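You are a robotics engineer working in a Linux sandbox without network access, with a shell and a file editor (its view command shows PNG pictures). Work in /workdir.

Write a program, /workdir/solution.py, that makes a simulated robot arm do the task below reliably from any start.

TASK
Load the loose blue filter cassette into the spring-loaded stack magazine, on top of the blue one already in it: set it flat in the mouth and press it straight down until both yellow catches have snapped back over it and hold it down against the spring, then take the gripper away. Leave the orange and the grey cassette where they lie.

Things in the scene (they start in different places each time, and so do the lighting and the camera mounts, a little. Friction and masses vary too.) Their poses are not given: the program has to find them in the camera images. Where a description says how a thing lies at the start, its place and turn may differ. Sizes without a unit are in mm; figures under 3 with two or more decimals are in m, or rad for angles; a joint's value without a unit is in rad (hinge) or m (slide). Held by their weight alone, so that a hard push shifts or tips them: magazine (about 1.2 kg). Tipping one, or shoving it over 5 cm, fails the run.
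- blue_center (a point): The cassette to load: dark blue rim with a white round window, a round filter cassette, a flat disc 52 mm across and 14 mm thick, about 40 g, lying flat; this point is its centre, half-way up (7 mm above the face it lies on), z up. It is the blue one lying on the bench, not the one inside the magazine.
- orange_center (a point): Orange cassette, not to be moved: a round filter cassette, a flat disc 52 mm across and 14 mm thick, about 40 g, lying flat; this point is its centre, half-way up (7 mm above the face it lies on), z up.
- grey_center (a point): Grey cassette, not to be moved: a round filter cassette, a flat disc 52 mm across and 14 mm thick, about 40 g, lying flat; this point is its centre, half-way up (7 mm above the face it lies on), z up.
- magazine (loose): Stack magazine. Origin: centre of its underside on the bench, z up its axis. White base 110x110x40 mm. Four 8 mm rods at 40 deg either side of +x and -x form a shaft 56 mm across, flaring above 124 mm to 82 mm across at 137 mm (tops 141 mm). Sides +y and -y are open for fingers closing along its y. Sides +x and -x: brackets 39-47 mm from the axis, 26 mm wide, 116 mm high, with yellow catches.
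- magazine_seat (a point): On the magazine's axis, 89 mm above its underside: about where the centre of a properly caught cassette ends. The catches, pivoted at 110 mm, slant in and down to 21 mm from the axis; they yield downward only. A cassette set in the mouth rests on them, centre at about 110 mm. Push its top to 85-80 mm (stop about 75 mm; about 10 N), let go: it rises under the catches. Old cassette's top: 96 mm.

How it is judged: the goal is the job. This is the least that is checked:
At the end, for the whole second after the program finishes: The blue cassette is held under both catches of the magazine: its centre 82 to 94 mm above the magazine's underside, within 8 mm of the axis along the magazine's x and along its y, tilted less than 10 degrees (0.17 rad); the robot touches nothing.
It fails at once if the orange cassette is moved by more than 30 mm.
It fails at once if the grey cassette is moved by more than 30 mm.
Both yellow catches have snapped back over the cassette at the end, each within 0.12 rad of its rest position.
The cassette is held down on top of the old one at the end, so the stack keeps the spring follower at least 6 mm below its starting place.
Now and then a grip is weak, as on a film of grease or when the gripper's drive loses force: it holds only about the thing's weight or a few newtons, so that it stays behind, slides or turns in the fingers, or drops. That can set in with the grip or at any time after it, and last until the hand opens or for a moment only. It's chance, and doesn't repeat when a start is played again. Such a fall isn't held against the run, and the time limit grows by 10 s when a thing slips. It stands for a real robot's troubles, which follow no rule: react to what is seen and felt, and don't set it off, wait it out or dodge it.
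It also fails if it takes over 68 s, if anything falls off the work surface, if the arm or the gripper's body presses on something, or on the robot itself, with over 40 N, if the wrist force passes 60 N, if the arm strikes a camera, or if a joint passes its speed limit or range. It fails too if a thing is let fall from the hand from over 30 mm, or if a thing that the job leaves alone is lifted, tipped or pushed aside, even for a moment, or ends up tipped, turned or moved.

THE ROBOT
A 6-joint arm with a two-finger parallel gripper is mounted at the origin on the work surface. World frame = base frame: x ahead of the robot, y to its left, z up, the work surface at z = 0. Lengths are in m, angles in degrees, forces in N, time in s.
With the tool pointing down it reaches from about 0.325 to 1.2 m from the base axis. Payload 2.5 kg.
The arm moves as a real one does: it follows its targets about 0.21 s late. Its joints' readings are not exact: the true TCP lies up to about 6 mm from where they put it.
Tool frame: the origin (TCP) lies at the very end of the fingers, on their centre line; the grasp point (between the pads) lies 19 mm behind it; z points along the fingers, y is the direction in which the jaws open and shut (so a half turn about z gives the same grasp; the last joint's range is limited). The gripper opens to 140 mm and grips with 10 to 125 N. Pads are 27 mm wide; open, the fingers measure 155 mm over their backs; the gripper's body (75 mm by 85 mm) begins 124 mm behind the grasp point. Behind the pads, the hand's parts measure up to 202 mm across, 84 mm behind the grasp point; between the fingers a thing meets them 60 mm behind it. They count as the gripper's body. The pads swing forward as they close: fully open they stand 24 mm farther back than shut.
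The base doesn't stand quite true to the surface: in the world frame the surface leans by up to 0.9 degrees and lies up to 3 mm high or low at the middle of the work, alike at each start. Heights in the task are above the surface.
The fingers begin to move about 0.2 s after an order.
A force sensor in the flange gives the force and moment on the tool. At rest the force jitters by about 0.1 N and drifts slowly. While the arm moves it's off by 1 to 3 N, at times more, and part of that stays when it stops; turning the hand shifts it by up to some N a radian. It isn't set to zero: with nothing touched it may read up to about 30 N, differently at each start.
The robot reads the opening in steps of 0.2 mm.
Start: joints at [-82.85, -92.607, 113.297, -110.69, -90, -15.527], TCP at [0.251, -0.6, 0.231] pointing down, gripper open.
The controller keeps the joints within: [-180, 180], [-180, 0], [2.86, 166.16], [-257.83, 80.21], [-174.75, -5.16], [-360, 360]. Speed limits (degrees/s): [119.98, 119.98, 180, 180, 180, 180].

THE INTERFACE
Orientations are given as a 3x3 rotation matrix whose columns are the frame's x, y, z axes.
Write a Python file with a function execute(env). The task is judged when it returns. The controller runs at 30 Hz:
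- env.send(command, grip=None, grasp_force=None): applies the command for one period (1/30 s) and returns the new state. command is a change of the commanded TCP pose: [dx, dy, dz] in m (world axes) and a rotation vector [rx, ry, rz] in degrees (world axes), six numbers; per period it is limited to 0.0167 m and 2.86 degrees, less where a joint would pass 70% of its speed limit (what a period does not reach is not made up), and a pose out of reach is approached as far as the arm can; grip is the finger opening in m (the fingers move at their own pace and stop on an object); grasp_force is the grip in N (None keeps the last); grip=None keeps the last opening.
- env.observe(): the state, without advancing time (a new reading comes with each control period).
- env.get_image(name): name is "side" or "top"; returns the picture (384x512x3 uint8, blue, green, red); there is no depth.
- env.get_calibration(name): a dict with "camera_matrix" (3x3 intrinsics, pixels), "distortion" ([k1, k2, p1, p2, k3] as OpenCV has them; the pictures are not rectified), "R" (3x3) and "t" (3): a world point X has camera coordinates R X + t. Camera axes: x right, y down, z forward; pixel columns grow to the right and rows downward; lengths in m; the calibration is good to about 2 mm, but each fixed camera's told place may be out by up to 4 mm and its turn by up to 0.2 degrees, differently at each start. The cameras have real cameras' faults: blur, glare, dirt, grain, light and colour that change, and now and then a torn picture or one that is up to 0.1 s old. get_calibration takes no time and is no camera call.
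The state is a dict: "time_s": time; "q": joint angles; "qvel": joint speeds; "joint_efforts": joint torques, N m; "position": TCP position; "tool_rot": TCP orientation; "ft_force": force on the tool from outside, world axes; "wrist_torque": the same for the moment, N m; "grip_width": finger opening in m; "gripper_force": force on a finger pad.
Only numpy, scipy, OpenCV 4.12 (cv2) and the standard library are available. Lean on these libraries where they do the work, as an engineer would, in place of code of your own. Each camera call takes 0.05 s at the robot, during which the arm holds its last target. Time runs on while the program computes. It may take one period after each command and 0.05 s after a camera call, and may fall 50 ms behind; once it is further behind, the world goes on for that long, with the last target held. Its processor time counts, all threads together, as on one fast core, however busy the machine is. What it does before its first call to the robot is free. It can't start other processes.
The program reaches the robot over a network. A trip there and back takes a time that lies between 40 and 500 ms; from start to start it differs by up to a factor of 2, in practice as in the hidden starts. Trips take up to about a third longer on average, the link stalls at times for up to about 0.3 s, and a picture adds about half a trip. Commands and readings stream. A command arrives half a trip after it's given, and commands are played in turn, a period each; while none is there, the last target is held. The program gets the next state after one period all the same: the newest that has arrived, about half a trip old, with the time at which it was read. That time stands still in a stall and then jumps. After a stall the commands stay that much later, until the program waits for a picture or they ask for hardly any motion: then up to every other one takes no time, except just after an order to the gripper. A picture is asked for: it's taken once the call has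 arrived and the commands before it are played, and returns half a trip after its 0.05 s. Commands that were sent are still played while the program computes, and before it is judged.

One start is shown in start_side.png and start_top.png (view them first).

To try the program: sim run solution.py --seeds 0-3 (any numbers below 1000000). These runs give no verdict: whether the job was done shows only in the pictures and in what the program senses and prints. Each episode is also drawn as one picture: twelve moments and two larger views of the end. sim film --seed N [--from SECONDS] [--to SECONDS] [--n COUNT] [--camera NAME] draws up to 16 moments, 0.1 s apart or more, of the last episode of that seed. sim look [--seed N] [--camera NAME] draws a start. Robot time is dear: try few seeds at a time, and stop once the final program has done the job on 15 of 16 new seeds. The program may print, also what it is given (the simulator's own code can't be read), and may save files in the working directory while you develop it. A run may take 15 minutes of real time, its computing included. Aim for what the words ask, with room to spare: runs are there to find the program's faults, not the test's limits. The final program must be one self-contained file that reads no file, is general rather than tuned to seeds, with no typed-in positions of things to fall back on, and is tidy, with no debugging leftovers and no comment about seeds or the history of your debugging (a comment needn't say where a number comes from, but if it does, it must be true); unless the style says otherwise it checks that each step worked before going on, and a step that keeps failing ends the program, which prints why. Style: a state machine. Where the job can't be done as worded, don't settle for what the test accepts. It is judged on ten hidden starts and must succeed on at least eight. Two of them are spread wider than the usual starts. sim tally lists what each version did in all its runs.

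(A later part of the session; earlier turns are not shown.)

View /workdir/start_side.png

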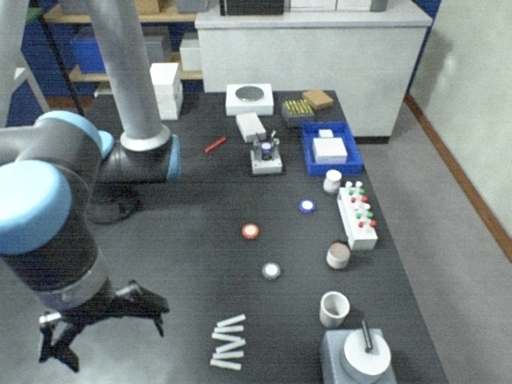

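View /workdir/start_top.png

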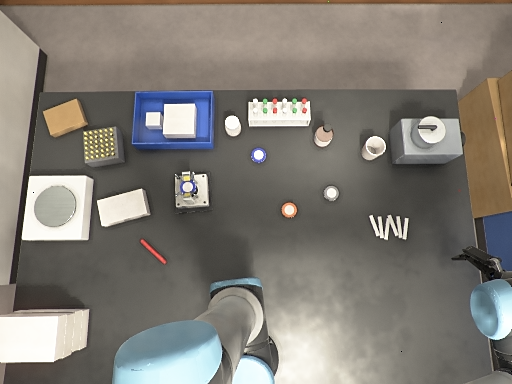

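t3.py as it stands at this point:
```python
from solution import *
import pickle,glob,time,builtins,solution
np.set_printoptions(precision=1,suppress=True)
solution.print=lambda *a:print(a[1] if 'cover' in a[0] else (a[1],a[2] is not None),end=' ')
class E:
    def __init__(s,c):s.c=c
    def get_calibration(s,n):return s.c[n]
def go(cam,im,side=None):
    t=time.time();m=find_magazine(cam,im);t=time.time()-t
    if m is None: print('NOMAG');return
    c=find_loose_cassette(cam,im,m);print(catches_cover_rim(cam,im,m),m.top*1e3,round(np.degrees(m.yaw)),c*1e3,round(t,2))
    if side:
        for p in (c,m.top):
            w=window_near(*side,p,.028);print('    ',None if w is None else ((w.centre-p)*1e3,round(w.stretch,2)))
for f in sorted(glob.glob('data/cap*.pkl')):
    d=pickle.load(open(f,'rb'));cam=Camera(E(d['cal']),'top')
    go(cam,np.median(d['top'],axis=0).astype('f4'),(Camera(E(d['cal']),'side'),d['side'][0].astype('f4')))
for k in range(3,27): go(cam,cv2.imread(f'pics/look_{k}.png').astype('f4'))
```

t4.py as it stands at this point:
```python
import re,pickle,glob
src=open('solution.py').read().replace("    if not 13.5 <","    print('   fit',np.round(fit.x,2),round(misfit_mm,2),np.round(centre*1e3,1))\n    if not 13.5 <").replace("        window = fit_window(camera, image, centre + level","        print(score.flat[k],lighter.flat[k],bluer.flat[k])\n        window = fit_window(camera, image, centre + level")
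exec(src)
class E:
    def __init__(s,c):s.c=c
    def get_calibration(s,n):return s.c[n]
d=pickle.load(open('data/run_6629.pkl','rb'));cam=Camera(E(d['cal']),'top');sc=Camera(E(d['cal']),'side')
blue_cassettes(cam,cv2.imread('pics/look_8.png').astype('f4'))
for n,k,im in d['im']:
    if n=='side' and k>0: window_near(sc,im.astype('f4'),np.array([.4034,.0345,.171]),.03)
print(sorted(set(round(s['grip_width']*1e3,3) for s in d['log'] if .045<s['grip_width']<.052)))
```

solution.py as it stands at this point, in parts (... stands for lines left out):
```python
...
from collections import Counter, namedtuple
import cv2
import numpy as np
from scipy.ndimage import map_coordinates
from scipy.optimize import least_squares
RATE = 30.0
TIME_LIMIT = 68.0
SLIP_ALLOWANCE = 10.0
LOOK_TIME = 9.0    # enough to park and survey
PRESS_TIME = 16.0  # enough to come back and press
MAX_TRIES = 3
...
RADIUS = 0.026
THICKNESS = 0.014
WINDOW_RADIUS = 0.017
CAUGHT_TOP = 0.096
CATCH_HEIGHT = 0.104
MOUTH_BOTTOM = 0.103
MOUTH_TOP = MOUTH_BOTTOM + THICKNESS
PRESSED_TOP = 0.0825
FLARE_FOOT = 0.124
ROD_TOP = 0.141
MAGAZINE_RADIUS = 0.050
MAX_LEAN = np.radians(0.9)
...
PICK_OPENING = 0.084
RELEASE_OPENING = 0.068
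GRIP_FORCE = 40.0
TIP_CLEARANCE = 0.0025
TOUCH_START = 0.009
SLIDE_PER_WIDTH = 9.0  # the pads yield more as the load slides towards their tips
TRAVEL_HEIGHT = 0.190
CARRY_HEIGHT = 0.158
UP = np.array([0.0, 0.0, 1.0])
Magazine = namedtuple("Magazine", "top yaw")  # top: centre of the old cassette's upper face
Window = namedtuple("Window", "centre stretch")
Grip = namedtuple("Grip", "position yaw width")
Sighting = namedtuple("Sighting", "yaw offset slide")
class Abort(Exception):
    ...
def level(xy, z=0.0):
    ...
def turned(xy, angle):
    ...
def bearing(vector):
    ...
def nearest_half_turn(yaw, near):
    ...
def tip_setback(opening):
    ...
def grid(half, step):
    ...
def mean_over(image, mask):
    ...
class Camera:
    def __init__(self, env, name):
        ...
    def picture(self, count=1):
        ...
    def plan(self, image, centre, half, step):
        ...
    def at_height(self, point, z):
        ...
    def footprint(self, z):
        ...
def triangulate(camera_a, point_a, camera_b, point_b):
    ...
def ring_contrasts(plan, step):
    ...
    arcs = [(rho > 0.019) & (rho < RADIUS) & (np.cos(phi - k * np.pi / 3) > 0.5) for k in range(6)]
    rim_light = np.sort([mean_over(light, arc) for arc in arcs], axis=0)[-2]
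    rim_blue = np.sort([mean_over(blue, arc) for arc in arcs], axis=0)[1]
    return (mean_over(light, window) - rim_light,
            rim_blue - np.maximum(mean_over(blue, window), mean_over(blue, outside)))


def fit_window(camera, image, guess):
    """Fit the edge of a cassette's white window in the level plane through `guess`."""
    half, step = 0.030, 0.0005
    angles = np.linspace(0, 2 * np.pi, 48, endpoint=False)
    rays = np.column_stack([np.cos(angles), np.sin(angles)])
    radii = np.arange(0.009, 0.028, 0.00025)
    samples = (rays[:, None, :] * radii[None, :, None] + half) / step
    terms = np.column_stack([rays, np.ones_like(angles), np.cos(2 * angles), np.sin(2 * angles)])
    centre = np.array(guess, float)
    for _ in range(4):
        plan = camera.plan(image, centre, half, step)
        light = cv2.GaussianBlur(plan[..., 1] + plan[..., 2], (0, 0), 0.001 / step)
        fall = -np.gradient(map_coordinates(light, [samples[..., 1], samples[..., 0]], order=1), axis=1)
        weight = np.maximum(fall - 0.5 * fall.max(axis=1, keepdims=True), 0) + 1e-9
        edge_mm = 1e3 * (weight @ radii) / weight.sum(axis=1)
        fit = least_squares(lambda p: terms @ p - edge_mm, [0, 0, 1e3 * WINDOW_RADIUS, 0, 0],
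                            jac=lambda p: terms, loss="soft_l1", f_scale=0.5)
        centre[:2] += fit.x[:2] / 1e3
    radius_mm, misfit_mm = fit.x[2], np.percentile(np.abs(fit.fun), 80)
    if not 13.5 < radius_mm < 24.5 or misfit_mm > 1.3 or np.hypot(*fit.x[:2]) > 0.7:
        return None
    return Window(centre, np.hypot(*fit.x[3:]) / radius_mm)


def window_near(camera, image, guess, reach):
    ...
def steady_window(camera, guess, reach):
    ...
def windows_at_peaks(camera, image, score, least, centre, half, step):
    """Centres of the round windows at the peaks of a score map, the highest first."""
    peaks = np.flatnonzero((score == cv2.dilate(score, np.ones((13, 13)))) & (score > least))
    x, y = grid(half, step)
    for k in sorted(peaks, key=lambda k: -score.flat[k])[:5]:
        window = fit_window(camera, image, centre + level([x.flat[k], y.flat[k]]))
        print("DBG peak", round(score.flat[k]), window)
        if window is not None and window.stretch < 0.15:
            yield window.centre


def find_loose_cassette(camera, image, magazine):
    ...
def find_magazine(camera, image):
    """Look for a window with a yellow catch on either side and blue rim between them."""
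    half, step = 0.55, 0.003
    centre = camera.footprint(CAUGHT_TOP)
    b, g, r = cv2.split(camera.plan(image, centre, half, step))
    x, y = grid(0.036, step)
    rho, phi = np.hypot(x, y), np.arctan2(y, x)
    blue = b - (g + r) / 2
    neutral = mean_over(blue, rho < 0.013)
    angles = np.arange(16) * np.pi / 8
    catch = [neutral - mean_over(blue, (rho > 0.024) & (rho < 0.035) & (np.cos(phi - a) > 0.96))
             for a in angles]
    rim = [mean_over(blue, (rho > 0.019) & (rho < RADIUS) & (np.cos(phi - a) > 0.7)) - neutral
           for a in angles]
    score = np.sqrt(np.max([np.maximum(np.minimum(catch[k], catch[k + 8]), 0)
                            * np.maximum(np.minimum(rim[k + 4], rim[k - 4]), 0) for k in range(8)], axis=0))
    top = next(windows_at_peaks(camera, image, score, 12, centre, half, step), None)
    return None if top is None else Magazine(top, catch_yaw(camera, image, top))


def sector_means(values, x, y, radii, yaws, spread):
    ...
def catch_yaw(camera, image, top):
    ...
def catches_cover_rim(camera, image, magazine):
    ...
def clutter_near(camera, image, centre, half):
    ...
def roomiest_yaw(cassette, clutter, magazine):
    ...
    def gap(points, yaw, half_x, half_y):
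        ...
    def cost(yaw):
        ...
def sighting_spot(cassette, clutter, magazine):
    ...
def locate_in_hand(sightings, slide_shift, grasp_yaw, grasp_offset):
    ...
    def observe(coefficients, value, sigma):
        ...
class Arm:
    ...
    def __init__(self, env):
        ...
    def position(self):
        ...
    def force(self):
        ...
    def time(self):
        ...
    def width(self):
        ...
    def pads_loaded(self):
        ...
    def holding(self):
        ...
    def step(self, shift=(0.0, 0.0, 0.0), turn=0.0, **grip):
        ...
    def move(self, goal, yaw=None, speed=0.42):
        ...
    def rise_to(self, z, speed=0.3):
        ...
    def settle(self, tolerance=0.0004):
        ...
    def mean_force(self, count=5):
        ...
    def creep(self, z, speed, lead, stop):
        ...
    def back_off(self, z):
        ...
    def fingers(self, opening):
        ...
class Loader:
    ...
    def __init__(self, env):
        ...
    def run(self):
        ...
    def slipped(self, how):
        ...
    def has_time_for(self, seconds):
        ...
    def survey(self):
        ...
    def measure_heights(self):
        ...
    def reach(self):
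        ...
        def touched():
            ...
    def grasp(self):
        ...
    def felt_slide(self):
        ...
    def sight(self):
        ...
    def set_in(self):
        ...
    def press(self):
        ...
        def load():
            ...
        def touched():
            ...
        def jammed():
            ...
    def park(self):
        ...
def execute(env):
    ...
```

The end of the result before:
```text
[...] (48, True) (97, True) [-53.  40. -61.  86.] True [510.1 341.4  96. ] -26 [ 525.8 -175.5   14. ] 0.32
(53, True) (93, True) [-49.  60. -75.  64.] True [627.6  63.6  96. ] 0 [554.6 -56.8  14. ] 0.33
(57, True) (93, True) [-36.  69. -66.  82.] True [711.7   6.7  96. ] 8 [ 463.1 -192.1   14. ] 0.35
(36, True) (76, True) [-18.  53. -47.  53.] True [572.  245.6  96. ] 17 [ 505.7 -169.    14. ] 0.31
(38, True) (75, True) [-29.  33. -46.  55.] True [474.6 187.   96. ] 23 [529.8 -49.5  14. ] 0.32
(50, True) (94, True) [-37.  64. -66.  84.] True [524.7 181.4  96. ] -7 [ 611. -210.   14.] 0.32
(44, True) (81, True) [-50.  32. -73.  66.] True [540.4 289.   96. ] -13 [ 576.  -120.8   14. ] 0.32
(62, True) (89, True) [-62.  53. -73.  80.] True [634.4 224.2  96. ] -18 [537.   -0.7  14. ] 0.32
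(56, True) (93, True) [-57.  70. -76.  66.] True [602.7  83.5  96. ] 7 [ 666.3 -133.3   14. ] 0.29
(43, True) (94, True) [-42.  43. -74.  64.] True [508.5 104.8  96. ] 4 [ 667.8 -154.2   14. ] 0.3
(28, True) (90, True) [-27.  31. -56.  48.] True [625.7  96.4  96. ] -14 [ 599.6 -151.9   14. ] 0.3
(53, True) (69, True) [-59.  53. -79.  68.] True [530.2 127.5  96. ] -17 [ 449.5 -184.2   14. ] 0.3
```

```bash
cd /workdir; python3 - <<'E'
s=open('solution.py').read()
def rep(a,b):
    global s
    assert s.count(a)==1,a
    s=s.replace(a,b)
rep('''        plan = camera.plan(image, centre, half, step)
        light = cv2.GaussianBlur(plan[..., 1] + plan[..., 2], (0, 0), 0.001 / step)
        fall = -np.gradient(map_coordinates(light, [samples[..., 1], samples[..., 0]], order=1), axis=1)
''','''        b, g, r = cv2.split(cv2.GaussianBlur(camera.plan(image, centre, half, step), (0, 0), 0.001 / step))
        white = map_coordinates(np.minimum(b, (g + r) / 2), [samples[..., 1], samples[..., 0]], order=1)
        fall = -np.gradient(white, axis=1)
''')
open('solution.py','w').write(s)
E
python3 t3.py; cat > t4.py <<'E'
import re,pickle,glob
src=open('solution.py').read().replace("    if not 13.5 <","    print('   fit',np.round(fit.x,2),round(misfit_mm,2),np.round(centre*1e3,1),np.round(edge_mm))\n    if not 13.5 <")
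exec(src)
class E:
    def __init__(s,c):s.c=c
    def get_calibration(s,n):return s.c[n]
np.set_printoptions(linewidth=250,suppress=True)
for f in sorted(glob.glob('data/cap*.pkl')):
    d=pickle.load(open(f,'rb'));cam=Camera(E(d['cal']),'top');sc=Camera(E(d['cal']),'side')
    m=find_magazine(cam,d['top'][0].astype('f4'));window_near(sc,d['side'][0].astype('f4'),m.top,.028)
find_magazine(cam,cv2.imread('pics/look_8.png').astype('f4'))
E
python3 t4.py | grep -v DBG
```

```text
(59, True) (97, True) [-71.  62. -69.  66.] True [584.6 127.4  96. ] -21 [ 583.  -259.5   14. ] 0.47
     (array([1.3, 1.2, 0. ]), np.float64(0.01))
     (array([ 0. , -2.5,  0. ]), np.float64(0.1))
(36, True) (89, True) [ -3.  41. -64.  82.] True [624.8 276.7  96. ] 6 [ 685.1 -131.1   14. ] 0.43
     (array([  3.9, -11.1,   0. ]), np.float64(0.04))
     (array([  5. , -18.2,   0. ]), np.float64(0.12))
(36, True) (102, True) [-38.  45. -64.  82.] True [494.9 288.4  96. ] -12 [ 463.7 -210.4   14. ] 0.42
     (array([ 0.7, -1.5,  0. ]), np.float64(0.06))
     None
(45, True) (96, True) [-59.  47. -64.  80.] True [440.5 330.6  96. ] -13 [ 512.2 -142.    14. ] 0.38
     (array([-1.6,  2.5,  0. ]), np.float64(0.04))
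     None
(58, True) (95, True) [-64.  50. -63.  83.] True [552.9 253.1  96. ] -20 [ 537.1 -278.2   14. ] 0.42
     (array([-1.4,  3. ,  0. ]), np.float64(0.04))
     (array([-3.4, -4.7,  0. ]), np.float64(0.13))
(39, True) (96, True) [-35.  30. -62.  67.] True [595.7 287.4  96. ] 6 [538.4  14.3  14. ] 0.29
     (array([ 0.4, -4.3,  0. ]), np.float64(0.06))
     (array([  1.1, -12.8,   0. ]), np.float64(0.1))
(58, True) (96, True) [-50.  63. -74.  77.] True [496.5 264.5  96. ] -4 [ 492.7 -294.9   14. ] 0.31
     (array([1.9, 5.4, 0. ]), np.float64(0.02))
     None
(29, True) (105, True) [-33.  41. -33.  34.] True [583.8 120.6  96. ] -23 [ 472.2 -124.1   14. ] 0.3
     (array([-4.8, -2.6,  0. ]), np.float64(0.07))
     None
(49, True) (100, True) [-61.  48. -79.  78.] True [470.1 191.   96. ] -11 [ 526.  -116.1   14. ] 0.32
(59, True) (97, True) [-66.  71. -73.  81.] True [505.  188.7  96. ] 13 [ 554.8 -284.4   14. ] 0.31
(51, True) (94, True) [-61.  56. -83.  69.] True [437.1 144.5  96. ] -10 [ 503.9 -130.7   14. ] 0.31
(50, True) (90, True) [-59.  43. -79.  62.] True [506.8 236.   96. ] 18 [ 434.2 -379.4   14. ] 0.33
(56, True) (96, True) [-51.  77. -58.  89.] True [540.7 270.9  96. ] 22 [ 685.2 -189.3   14. ] 0.35
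(36, False) (19, False) (13, False) (13, False) NOMAG
(39, True) (95, True) [-49.  48. -53.  67.] True [690.9   4.1  96. ] -6 [539.3 -14.6  14. ] 0.37
(52, True) (101, True) [-60.  54. -93.  62.] True [508.4 141.2  96. ] 10 [516.   25.3  14. ] 0.37
(47, True) (88, True) [-46.  52. -68.  66.] True [494.8 141.2  96. ] -11 [565.5  -2.2  14. ] 0.36
(55, True) (88, True) [-41.  68. -82.  69.] True [651.5 175.6  96. ] -11 [ 452.7 -245.    14. ] 0.4
(56, True) (89, True) [-54.  59. -75.  73.] True [548.6 218.7  96. ] -2 [ 419.9 -109.5   14. ] 0.31
(44, True) (83, True) [-59.  63. -54.  67.] True [581.6 166.7  96. ] 14 [ 472.8 -123.2   14. ] 0.32
(48, True) (97, True) [-53.  39. -61.  86.] True [510.2 341.5  96. ] -26 [ 525.8 -175.5   14. ] 0.32
(53, True) (93, True) [-56.  59. -73.  64.] True [628.1  63.6  96. ] 0 [554.6 -56.8  14. ] 0.34
(57, True) (93, True) [-36.  69. -65.  82.] True [711.7   6.7  96. ] 8 [ 463.1 -192.1   14. ] 0.3
(36, True) (76, True) [-18.  53. -47.  52.] True [572.1 245.6  96. ] 17 [ 505.6 -169.    14. ] 0.31
(38, True) (75, True) [-28.  33. -46.  55.] True [474.6 187.   96. ] 23 [529.8 -49.5  14. ] 0.32
(50, True) (94, True) [-37.  64. -67.  84.] True [524.7 181.5  96. ] -7 [ 611. -210.   14.] 0.35
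(44, True) (81, True) [-50.  32. -73.  66.] True [540.4 288.9  96. ] -13 [ 576.  -120.8   14. ] 0.33
(62, True) (89, True) [-61.  53. -73.  80.] True [634.4 224.2  96. ] -18 [537.   -0.7  14. ] 0.42
(56, True) (93, True) [-57.  70. -76.  66.] True [602.7  83.5  96. ] 7 [ 666.3 -133.3   14. ] 0.4
(43, True) (94, True) [-42.  43. -74.  63.] True [508.6 104.8  96. ] 4 [ 667.8 -154.2   14. ] 0.47
(28, True) (90, True) [-27.  31. -56.  48.] True [625.7  96.4  96. ] -14 [ 599.6 -151.9   14. ] 0.47
(53, True) (69, True) [-59.  53. -79.  68.] True [530.2 127.6  96. ] -17 [ 449.5 -184.2   14. ] 0.33
   fit [-0.    0.   17.19 -0.27  0.3 ] 0.49 [584.6 127.4  96. ] [17. 18. 18. 17. 17. 17. 17. 17. 17. 18. 18. 18. 17. 17. 17. 17. 18. 18. 17. 17. 17. 17. 17. 17. 17. 17. 17. 17. 18. 17. 17. 18. 19. 19. 18. 17. 17. 17. 17. 17. 17. 17. 18. 16. 17. 17. 16. 17.]
   fit [-0.   -0.   17.43 -1.45  0.9 ] 0.91 [584.6 124.9  96. ] [15. 15. 16. 17. 18. 18. 19. 20. 20. 20. 19. 19. 19. 19. 18. 17. 17. 16. 16. 16. 16. 16. 16. 16. 16. 17. 17. 17. 18. 18. 17. 17. 17. 18. 18. 19. 19. 19. 19. 18. 17. 17. 17. 18. 16. 16. 15. 15.]
   fit [-0.01  0.01 17.76 -0.28 -0.09] 0.65 [624.8 276.7  96. ] [17. 17. 18. 17. 17. 18. 18. 18. 18. 18. 18. 19. 18. 18. 17. 17. 18. 18. 18. 18. 19. 18. 17. 17. 18. 18. 16. 16. 18. 18. 17. 18. 17. 17. 18. 20. 18. 18. 18. 17. 17. 18. 18. 18. 18. 18. 18. 17.]
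   fit [ 0.    0.01 19.6  -2.33  0.26] 1.11 [629.9 258.5  96. ] [26. 27. 27. 16. 16. 16. 18. 20. 21. 21. 22. 22. 22. 22. 22. 22. 21. 20. 20. 19. 18. 17. 17. 16. 17. 17. 18. 19. 19. 20. 21. 22. 22. 22. 21. 21. 21. 21. 21. 21. 20. 20. 19. 19. 18. 18. 18. 22.]
   fit [ 0.   -0.   17.75 -0.21  0.2 ] 1.02 [494.9 288.4  96. ] [19. 17. 17. 18. 19. 18. 18. 18. 17. 18. 18. 18. 18. 18. 18. 17. 17. 20. 21. 17. 16. 18. 18. 17. 17. 18. 18. 18. 18. 18. 18. 18. 17. 17. 20. 21. 21. 21. 17. 17. 18. 18. 18. 18. 17. 16. 17. 19.]
   fit [-0.05  0.45 22.5  -0.36 -0.93] 3.74 [493.2 281.3  96. ] [21. 22. 22. 23. 22. 22. 24. 27. 28. 19. 19. 19. 19. 12. 12. 11. 28. 27. 28. 27. 26. 24. 23. 22. 22. 21. 21. 21. 21. 21. 21. 21. 23. 23. 22. 22. 22. 23. 23. 24. 23. 23. 23. 23. 23. 22. 22. 21.]
   fit [ 0.    0.   17.25 -0.54 -0.14] 0.67 [440.5 330.6  96. ] [17. 17. 17. 17. 18. 17. 17. 17. 17. 17. 17. 18. 18. 18. 18. 18. 18. 17. 18. 17. 17. 17. 17. 17. 16. 16. 17. 17. 18. 17. 17. 17. 17. 17. 17. 18. 19. 20. 22. 19. 16. 16. 17. 17. 17. 16. 17. 17.]
   fit [ 0.01  0.01 21.01 -2.66 -0.75] 2.0 [439.  325.9  96. ] [18. 18. 18. 18. 19. 19. 20. 21. 22. 24. 24. 24. 24. 24. 23. 22. 20. 19. 17. 16. 26. 27. 27. 27. 26. 21. 18. 18. 18. 19. 20. 21. 21. 22. 24. 24. 24. 24. 23. 23. 23. 23. 22. 22. 21. 20. 19. 18.]
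   fit [ 0.   -0.   17.05 -0.04  0.24] 0.64 [552.9 253.1  96. ] [17. 18. 17. 17. 17. 17. 17. 17. 18. 17. 17. 17. 17. 17. 17. 17. 20. 20. 17. 17. 17. 16. 16. 16. 16. 17. 17. 18. 17. 17. 17. 17. 17. 18. 17. 17. 17. 17. 17. 16. 17. 17. 17. 17. 16. 16. 17. 18.]
   fit [ 0.   -0.03 20.29 -2.6   0.19] 1.17 [549.6 248.4  96. ] [17. 17. 18. 18. 19. 20. 21. 22. 23. 23. 23. 22. 22. 22. 21. 22. 21. 19. 18. 18. 20. 21. 20. 19. 18. 18. 19. 18. 18. 19. 20. 20. 21. 22. 23. 23. 23. 23. 23. 23. 22. 21. 20. 19. 19. 18. 18. 17.]
   fit [-0.05  0.03 17.32  0.18 -0.38] 0.74 [595.7 287.4  96. ] [18. 18. 17. 16. 17. 17. 17. 17. 17. 16. 17. 17. 17. 17. 17. 18. 17. 18. 21. 18. 18. 18. 17. 17. 16. 16. 17. 17. 20. 17. 17. 17. 17. 18. 17. 17. 17. 17. 17. 17. 17. 17. 17. 18. 17. 17. 18. 18.]
   fit [-0.01 -0.01 18.42 -1.88  0.38] 0.54 [596.8 274.6  96. ] [17. 17. 17. 17. 17. 18. 19. 19. 19. 20. 20. 20. 20. 20. 20. 20. 20. 19. 18. 18. 17. 16. 16. 16. 16. 16. 17. 17. 18. 19. 20. 20. 20. 20. 20. 20. 20. 20. 20. 19. 19. 19. 18. 17. 17. 17. 17. 17.]
   fit [-0.   -0.01 17.53 -0.56  0.13] 0.92 [496.6 264.5  96. ] [17. 17. 17. 18. 18. 18. 18. 18. 18. 17. 17. 16. 17. 19. 19. 18. 17. 20. 19. 19. 17. 17. 17. 16. 16. 16. 16. 17. 18. 18. 18. 18. 18. 18. 18. 18. 17. 17. 19. 18. 17. 17. 17. 17. 17. 19. 17. 17.]
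   fit [ 0.02  0.01 17.15  0.13 -0.5 ] 1.34 [501.5 259.   96. ] [19. 18. 17. 16. 16. 17. 17. 17. 18. 18. 17. 16. 16. 16. 16. 17. 17. 17. 20. 20. 20. 20. 19. 18. 17. 16. 16. 16. 16. 17. 16. 16. 17. 17. 17. 17. 17. 18. 18. 18. 18. 18. 17. 16. 16. 16. 17. 18.]
   fit [-0.    0.   16.89 -0.03  0.  ] 0.55 [583.8 120.6  96. ] [17. 17. 17. 17. 16. 17. 17. 17. 16. 17. 17. 17. 17. 17. 19. 19. 18. 17. 16. 16. 16. 17. 17. 17. 17. 17. 17. 17. 17. 17. 17. 17. 17. 17. 17. 16. 16. 17. 17. 17. 17. 17. 17. 17. 16. 17. 17. 17.]
   fit [ 0.   -0.   20.42 -2.7  -0.02] 1.62 [577.2 115.3  96. ] [17. 18. 18. 19. 19. 20. 21. 21. 21. 23. 23. 23. 23. 23. 21. 20. 19. 17. 17. 23. 26. 25. 21. 19. 18. 18. 18. 18. 18. 19. 20. 21. 22. 23. 23. 22. 23. 23. 24. 24. 23. 22. 21. 20. 18. 17. 17. 17.]
   fit [ 0.06 -0.05 20.59 -2.52  0.56] 2.71 [625.5 170.8  96. ] [18. 18. 19. 20. 20. 20. 21. 22. 23. 22. 23. 23. 23. 23. 22. 21. 22. 22. 22. 20. 19. 18. 17. 17. 16. 20. 19. 18. 17. 28. 26. 23. 23. 25. 23. 22. 19. 20. 20. 19. 22. 24. 25. 25. 25. 16. 15. 18.]
   fit [-0.09 -1.63 19.85 -1.87  0.05] 5.66 [899.  315.9  96. ] [17. 17. 17. 18. 17. 18. 25. 26. 22. 22. 22. 22. 20. 12. 10. 10. 10. 11. 17. 19. 24. 27. 19. 19. 19. 19. 19. 19. 15. 15. 24. 25. 20. 27. 19. 23. 23. 11. 19. 25. 25. 27. 24. 21. 20. 19. 18. 18.]
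   fit [ 0.86 -0.32 20.53 -6.61  0.4 ] 4.42 [815.1 328.7  96. ] [18. 19. 14. 11. 10.  9. 20. 19. 28. 27. 26. 27. 27. 28. 28. 18. 19. 21. 23. 22.  9. 10. 14. 16. 11. 11. 10. 19. 19. 19. 24. 25. 27. 28. 24. 24. 24. 24. 25. 26. 27. 28. 18. 19. 15. 17. 23. 24.]
   fit [-1.02 -0.61 17.62 -0.42 -0.12] 6.1 [411.8 303.7  96. ] [22. 26.  9. 11. 14. 20. 16. 16. 21. 18. 16. 14. 18. 17. 18. 18. 19. 21. 19. 18. 18. 12. 25. 11. 12. 28. 19. 25. 14. 19. 19. 18. 13. 19. 27. 26. 23. 21. 19. 17. 17. 16. 16. 16. 17. 17. 18. 21.]
```

```bash
cd /workdir; python3 - <<'E'
s=open('solution.py').read()
def rep(a,b):
    global s
    assert s.count(a)==1,a
    s=s.replace(a,b)
rep("def fit_window(camera, image, guess):","def fit_window(camera, image, guess, tolerance_mm=0.9):")
rep("np.percentile(np.abs(fit.fun), 80)","np.median(np.abs(fit.fun))")
rep("misfit_mm > 1.3","misfit_mm > tolerance_mm")
rep("[x.flat[k], y.flat[k]]))\n        print(\"DBG peak\", round(score.flat[k]), window)\n","[x.flat[k], y.flat[k]]), 1.8)\n        print(\"DBG peak\", round(score.flat[k]), window is not None)\n")
rep("window.stretch < 0.15","window.stretch < 0.2")
rep("score, 12, centre","score, 15, centre")
open('solution.py','w').write(s)
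E
sed -i 's/(a\[1\],a\[2\] is not None)/a[1:]/' t3.py; python3 t3.py | head -31; cat solution.py log.py > dev.py; sim run dev.py --seeds 1-4
```

```text
(59, True) (97, True) [-71.  62. -69.  66.] True [584.6 127.4  96. ] -21 [ 583.  -259.5   14. ] 0.4
     (array([1.3, 1.2, 0. ]), np.float64(0.01))
     (array([ 0. , -2.5,  0. ]), np.float64(0.1))
(36, True) (89, True) [ -3.  41. -64.  82.] True [624.8 276.7  96. ] 6 [ 685.1 -131.1   14. ] 0.34
     (array([  3.9, -11.1,   0. ]), np.float64(0.04))
     (array([  5. , -18.2,   0. ]), np.float64(0.12))
(36, True) (102, True) [-38.  45. -64.  82.] True [494.9 288.4  96. ] -12 [ 463.7 -210.4   14. ] 0.32
     (array([ 0.7, -1.5,  0. ]), np.float64(0.06))
     (array([-1.7, -7.1,  0. ]), np.float64(0.04))
(45, True) (96, True) [-59.  47. -64.  80.] True [440.5 330.6  96. ] -13 [ 512.2 -142.    14. ] 0.36
     (array([-1.6,  2.5,  0. ]), np.float64(0.04))
     (array([-1.5, -4.7,  0. ]), np.float64(0.13))
(58, True) (95, True) [-64.  50. -63.  83.] True [552.9 253.1  96. ] -20 [ 537.1 -278.2   14. ] 0.33
     (array([-1.4,  3. ,  0. ]), np.float64(0.04))
     (array([-3.4, -4.7,  0. ]), np.float64(0.13))
(39, True) (96, True) [-35.  30. -62.  67.] True [595.7 287.4  96. ] 6 [538.4  14.3  14. ] 0.44
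     (array([ 0.4, -4.3,  0. ]), np.float64(0.06))
     (array([  1.1, -12.8,   0. ]), np.float64(0.1))
(58, True) (96, True) [-50.  63. -74.  77.] True [496.5 264.5  96. ] -4 [ 492.7 -294.9   14. ] 0.31
     (array([1.9, 5.4, 0. ]), np.float64(0.02))
     (array([ 4.9, -5.5,  0. ]), np.float64(0.03))
(29, True) (105, True) [-33.  41. -33.  34.] True [583.8 120.6  96. ] -23 [ 472.2 -124.1   14. ] 0.31
     (array([-4.8, -2.6,  0. ]), np.float64(0.07))
     (array([-6.6, -5.3,  0. ]), np.float64(0.13))
(49, True) (100, True) [-61.  48. -79.  78.] True [470.1 191.   96. ] -11 [ 526.  -116.1   14. ] 0.33
(59, True) (97, True) [-66.  71. -73.  81.] True [505.  188.7  96. ] 13 [ 554.8 -284.4   14. ] 0.32
(51, True) (94, True) [-61.  56. -83.  69.] True [437.1 144.5  96. ] -10 [ 503.9 -130.7   14. ] 0.32
(50, True) (90, True) [-59.  43. -79.  62.] True [506.8 236.   96. ] 18 [ 434.2 -379.4   14. ] 0.35
(56, True) (96, True) [-51.  77. -58.  89.] True [540.7 270.9  96. ] 22 [ 685.2 -189.3   14. ] 0.34
(36, True) (64, True) [-63.  19. -59.  11.] True [625.5 170.8  96. ] -1 [ 652.8 -112.7   14. ] 0.37
(39, True) (95, True) [-49.  48. -53.  67.] True [690.9   4.1  96. ] -6 [539.3 -14.6  14. ] 0.46
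seed 1: ran (37.61 s, 0.23 s of it while the program computed)
  peaks (forces smoothed over 0.04 s; joint_speed as a share of its limit): {'wrist_N': 12.15, 'joint_speed': 0.54}
  printed:
      0.0 s  survey
    DBG peak 36 True
    DBG peak 89 True
    DBG rise [-0.0142 -0.0044 -0.0044]
      0.0 s  reach
    DBG bench [ 686.7 -135.6   -1.2] 20.000000000000004 [625. 277.  96.]
     11.3 s  grasp
     13.3 s  sight
    DBG win (array([ 5.3, 11.6]), np.float64(0.08)) 0.0
    DBG win (array([ 5.7, 14.4]), np.float64(0.09)) 0.0
    DBG corr [ 2.5 -7.6] [-1.5  0.1] -0.0
     19.4 s  set_in
    DBG set False 0.1042 [-1.2  1.3 -0.1] 0.0
     25.0 s  press
    DBG press [-5.6 -1.6 83.7 95.6] 7.311868439751628
     32.1 s  park
     35.2 s  survey
    DBG peak 33 True
    DBG cover [-12.  55. -50.  86.]
    done: the cassette is held under the catches
    tag 1669
seed 2: ran (38.12 s, 0.31 s of it while the program computed)
  peaks (forces smoothed over 0.04 s; joint_speed as a share of its limit): {'wrist_N': 19.54, 'joint_speed': 0.46}
  printed:
      0.0 s  survey
    DBG peak 58 True
    DBG peak 96 True
    DBG rise [ 0.0041 -0.007  -0.007 ]
      0.0 s  reach
    DBG bench [ 536.6 -277.1    0.7] -90.0 [553. 253.  96.]
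     10.6 s  grasp
     12.7 s  sight
    DBG win (array([ 6.9, -5.1]), np.float64(0.03)) 0.0044640000000000304
    DBG win (array([ 6.7, -9.2]), np.float64(0.05)) 0.0044640000000000304
    DBG corr [-7.   2.2] [-1.4  0.1] 5.2
     19.4 s  set_in
    DBG set False 0.104 [-2.4 -1.2  0.7] 0.0044640000000000304
     25.1 s  press
    DBG press [-6.3 -1.  83.5 95.8] 6.832743614010422
     32.3 s  park
     35.5 s  survey
    DBG peak 60 True
    DBG cover [-65.  47. -51.  87.]
    done: the cassette is held under the catches
    tag 500
seed 3: ran (40.96 s, 0.33 s of it while the program computed)
  peaks (forces smoothed over 0.04 s; joint_speed as a share of its limit): {'wrist_N': 24.55, 'joint_speed': 0.56}
  printed:
      0.0 s  survey
    DBG peak 39 True
    DBG peak 96 True
    DBG rise [-0.0047 -0.0071 -0.0044]
      0.0 s  reach
    DBG bench [538.6  12.6  -3.9] -100.0 [596. 287.  96.]
     14.1 s  grasp
     16.2 s  sight
    DBG win (array([6.3, 2.2]), np.float64(0.06)) 0.0
    DBG win (array([ 4.5, -7.3]), np.float64(0.07)) 0.0
    DBG corr [-3.   5.1] [-4.7  0.3] 0.0
     21.9 s  set_in
    DBG set False 0.1042 [ 0.  -0.9  1.9] 0.0
     27.8 s  press
    DBG press [-8.3  0.7 83.6 95.4] 7.070056335677469
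     35.0 s  park
     38.3 s  survey
    DBG peak 41 True
    DBG cover [-51.  36. -51.  57.]
    done: the cassette is held under the catches
    tag 5877
seed 4: ran (38.79 s, 0.22 s of it while the program computed)
  peaks (forces smoothed over 0.04 s; joint_speed as a share of its limit): {'wrist_N': 17.91, 'joint_speed': 0.46}
  printed:
      0.0 s  survey
    DBG peak 58 True
    DBG peak 96 True
    DBG rise [ 0.0012 -0.0036 -0.0036]
      0.0 s  reach
    DBG bench [ 5.835e+02 -2.590e+02  5.000e-01] -90.0 [585. 127.  96.]
     11.4 s  grasp
     13.4 s  sight
    DBG win (array([0.4, 2.3]), np.float64(0.03)) 0.0
    DBG win (array([-0.1, -6.1]), np.float64(0.06)) 0.0
    DBG corr [1.9 2.6] [-4.1  0.2] 0.0
     19.8 s  set_in
    DBG set False 0.1042 [-0.5  1.7  0.2] 0.0
     25.6 s  press
    DBG press [-3.2 -1.5 83.7 94.7] 6.203157768641581
     33.0 s  park
     36.0 s  survey
    DBG peak 60 True
    DBG cover [-84.  60. -52.  71.]
    done: the cassette is held under the catches
    tag 14927
seed 1 drawn, picture: /workdir/pics/film_15_1.png
seed 2 drawn, picture: /workdir/pics/film_15_2.png
seed 3 drawn, picture: /workdir/pics/film_15_3.png
seed 4 drawn, picture: /workdir/pics/film_15_4.png
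4 run
```

View /workdir/pics/film_15_1.png

```bash
cd /workdir; sim run dev.py --seeds 105 | grep -v drawn; sim run dev.py --seeds 108-113 | grep -v drawn
```

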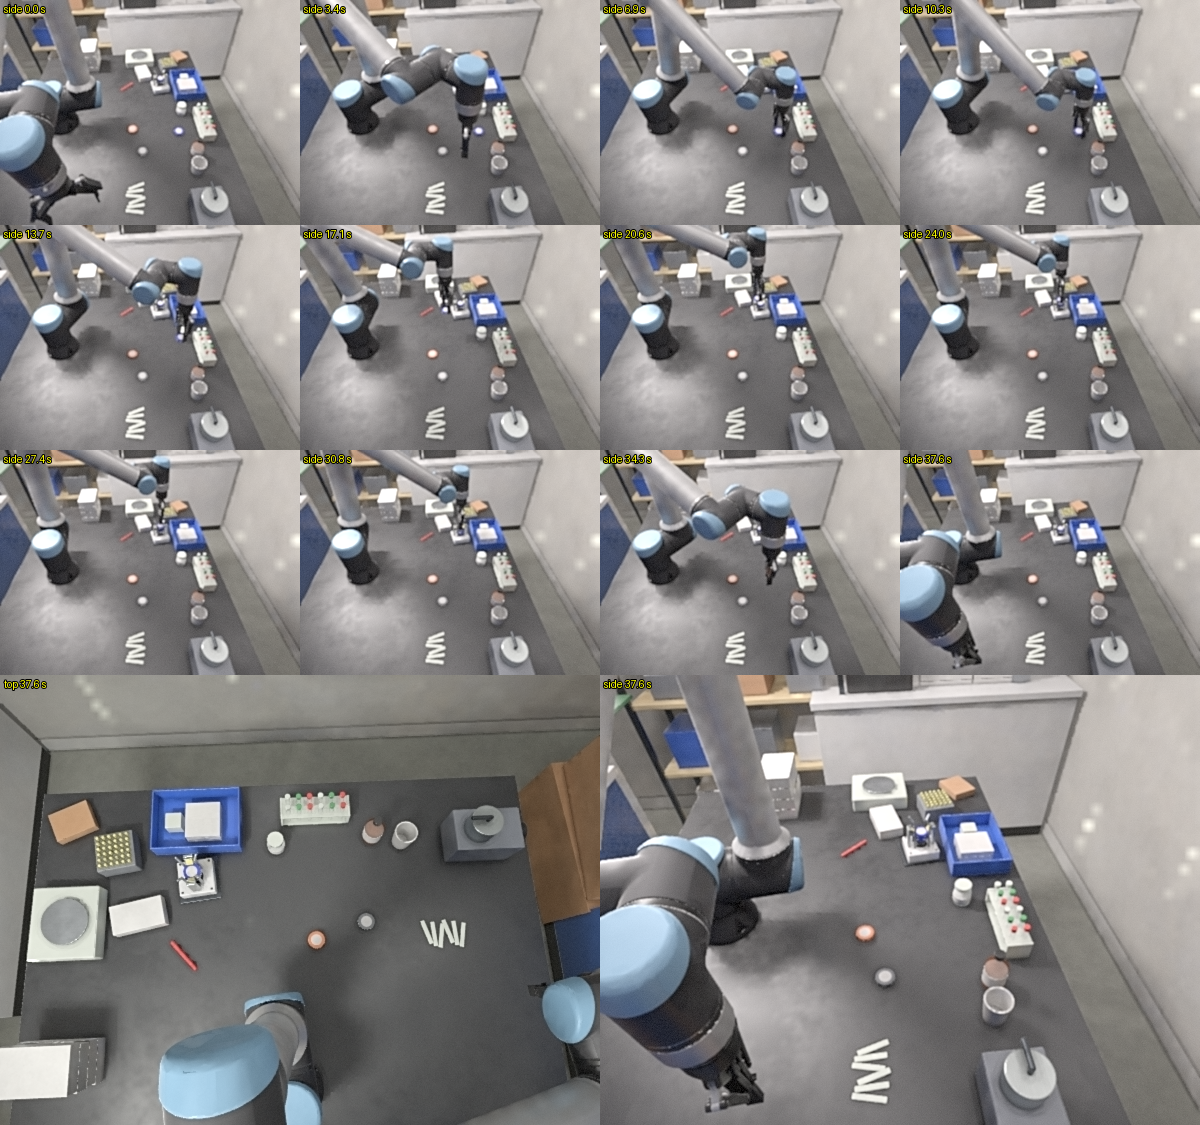

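```text
seed 105: ran (46.18 s, 0.17 s of it while the program computed)
  peaks (forces smoothed over 0.04 s; joint_speed as a share of its limit): {'wrist_N': 16.76, 'joint_speed': 0.54}
  printed:
      0.0 s  survey
    DBG peak 36 True
    DBG peak 63 True
    DBG rise [-0.0072  0.0029  0.0029]
      0.0 s  reach
    DBG bench [648.9 -81.6  -2.2] -140.0 [607. 203.  96.]
     13.0 s  grasp
     15.2 s  sight
    DBG win (array([2.2, 3.6]), np.float64(0.05)) 0.0
    DBG win (array([ 2.6, 11.4]), np.float64(0.08)) 0.0
    DBG corr [-7.5 -7.4] [ 4. -0.] -0.0
     21.7 s  set_in
    DBG set True 0.1203 [-1.2  0.1  4.8] 0.0
    DBG set True 0.1194 [0.7 0.4 4.8] 0.0
    DBG set True 0.1164 [-3.2  1.6  3.1] 0.0
     29.9 s  press
    DBG press [ 0.7 -6.7 83.7 93.6] 6.942158226281588
     40.5 s  park
     43.5 s  survey
    DBG peak 31 True
    DBG cover [-57.  15. -54.   7.]
    done: the cassette is held under the catches
    tag 5252
1 run
seed 108: ran (40.11 s, 0.3 s of it while the program computed)
  peaks (forces smoothed over 0.04 s; joint_speed as a share of its limit): {'wrist_N': 19.86, 'joint_speed': 0.46}
  printed:
      0.0 s  survey
    DBG peak 48 True
    DBG peak 88 True
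    DBG rise [ 0.0046 -0.0026 -0.0025]
      0.0 s  reach
    DBG bench [574.7  19.6  -3.7] -50.0 [492. 155.  96.]
     12.7 s  grasp
     14.7 s  sight
    DBG win (array([ 5.9, -1.1]), np.float64(0.01)) 0.0
    DBG win None 0.0
    DBG corr [-2.2  2.5] [-1.4  0.1] 0.0
     20.7 s  set_in
    DBG set True 0.1267 [-2.9  0.2  5.4] 0.0
    DBG set False 0.104 [-1.4 -0.4  2.9] 0.0
     27.8 s  press
    DBG press [-6.2 -0.1 83.7 95.3] 6.784550020442147
     34.6 s  park
     37.8 s  survey
    DBG peak 50 True
    DBG cover [-58.  53. -55.  70.]
    done: the cassette is held under the catches
    tag 12038
seed 109: ran (37.96 s, 0.25 s of it while the program computed)
  peaks (forces smoothed over 0.04 s; joint_speed as a share of its limit): {'wrist_N': 26.49, 'joint_speed': 0.46}
  printed:
      0.0 s  survey
    DBG peak 56 True
    DBG peak 94 True
    DBG rise [ 0.0134 -0.0087 -0.0073]
      0.0 s  reach
    DBG bench [ 4.466e+02 -2.579e+02  2.000e-01] -90.0 [625. 172.  96.]
     10.4 s  grasp
     12.5 s  sight
    DBG win (array([ 3. , -4.9]), np.float64(0.04)) 0.0
    DBG win (array([  3.2, -17.8]), np.float64(0.04)) 0.0
    DBG corr [-2.3 10.6] [-6.6  0.1] 0.1
     18.5 s  set_in
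    DBG set True 0.121 [ 2.6 -3.2  0.6] 0.0
    DBG set False 0.1042 [ 0.1 -0.   3.8] 0.0
     25.7 s  press
    DBG press [-7.2  1.1 83.7 95.1] 6.564689800720937
     32.7 s  park
     35.6 s  survey
    DBG peak 61 True
    DBG cover [-68.  70. -71.  90.]
    done: the cassette is held under the catches
    tag 6514
seed 110: ran (37.76 s, 0.38 s of it while the program computed)
  peaks (forces smoothed over 0.04 s; joint_speed as a share of its limit): {'wrist_N': 27.73, 'joint_speed': 0.57}
  printed:
      0.0 s  survey
    DBG peak 58 True
    DBG peak 90 True
    DBG rise [-0.0052 -0.0064 -0.0056]
      0.0 s  reach
    DBG bench [419.9 -88.4  -2.6] -90.0 [532. 248.  96.]
     11.9 s  grasp
     13.9 s  sight
    DBG win (array([6.8, 6.2]), np.float64(0.05)) 0.0
    DBG win (array([ 6.1, -3.3]), np.float64(0.07)) 0.0
    DBG corr [6.4 2.9] [-4.5  0. ] 0.0
     19.3 s  set_in
    DBG set False 0.104 [-0.4  1.4  3.7] 0.0
     25.0 s  press
    DBG press [-8.3  1.3 83.6 95.1] 6.8502760241064475
     32.4 s  park
     35.5 s  survey
    DBG peak 59 True
    DBG cover [-61.  60. -64.  75.]
    done: the cassette is held under the catches
    tag 9144
seed 111: ran (36.76 s, 0.37 s of it while the program computed)
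  peaks (forces smoothed over 0.04 s; joint_speed as a share of its limit): {'wrist_N': 28.77, 'joint_speed': 0.58}
  printed:
      0.0 s  survey
    DBG peak 45 True
    DBG peak 84 True
    DBG rise [ 0.0052 -0.0042 -0.0042]
      0.0 s  reach
    DBG bench [ 476.9 -125.6   -1.7] -35.0 [586. 170.  96.]
     11.4 s  grasp
     13.4 s  sight
    DBG win (array([ 7.3, -1.2]), np.float64(0.03)) 0.0
    DBG win (array([  4.9, -16.3]), np.float64(0.01)) 0.0
    DBG corr [-1.5  9.1] [-7.6  0.1] 0.1
     19.0 s  set_in
    DBG set False 0.1041 [-1.5 -1.1  3.3] 0.0
     24.5 s  press
    DBG press [-5.9  0.3 83.6 95.3] 7.293483994367232
     31.5 s  park
     34.4 s  survey
    DBG peak 47 True
    DBG cover [-85.  76. -32.  72.]
    done: the cassette is held under the catches
    tag 7570
seed 112: ran (36.72 s, 0.2 s of it while the program computed)
  peaks (forces smoothed over 0.04 s; joint_speed as a share of its limit): {'wrist_N': 23.02, 'joint_speed': 0.46}
  printed:
      0.0 s  survey
    DBG peak 48 True
    DBG peak 98 True
    DBG rise [-0.0077 -0.007  -0.007 ]
      0.0 s  reach
    DBG bench [ 512.5 -168.6   -1.2] -110.0 [479. 355.  96.]
     10.8 s  grasp
     12.7 s  sight
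    DBG win (array([5. , 8.4]), np.float64(0.08)) 0.0
    DBG win (array([4.9, 7.1]), np.float64(0.07)) 0.0
    DBG corr [-3.  -2.1] [-0.2  0. ] -0.0
     18.8 s  set_in
    DBG set False 0.1041 [-0.5  0.5  1.5] 0.0
     24.3 s  press
    DBG press [-8.2 -0.2 83.6 94.9] 7.4985093389003845
     31.1 s  park
     34.5 s  survey
    DBG peak 54 True
    DBG cover [-59.  47. -48.  83.]
    done: the cassette is held under the catches
    tag 15335
seed 113: ran (38.34 s, 0.3 s of it while the program computed)
  peaks (forces smoothed over 0.04 s; joint_speed as a share of its limit): {'wrist_N': 19.99, 'joint_speed': 0.52}
  printed:
      0.0 s  survey
    DBG peak 57 True
    DBG peak 96 True
    DBG rise [-0.0017 -0.0011 -0.0011]
      0.0 s  reach
    DBG bench [558.6 -26.3  -3.3] -110.0 [624. 105.  96.]
     12.6 s  grasp
     14.7 s  sight
    DBG win (array([0.6, 0.1]), np.float64(0.04)) 0.0
    DBG win (array([ 0.4, -1.6]), np.float64(0.05)) 0.0
    DBG corr [-5.   0.4] [-0.8  0.1] 0.0
     20.1 s  set_in
    DBG set False 0.1041 [-2.3  0.5  2.3] 0.0
     25.8 s  press
    DBG press [-4.4 -0.3 83.7 95. ] 6.960795570741198
     33.1 s  park
     35.9 s  survey
    DBG peak 60 True
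    DBG cover [-65.  68. -54.  72.]
    done: the cassette is held under the catches
    tag 6900
6 run
```

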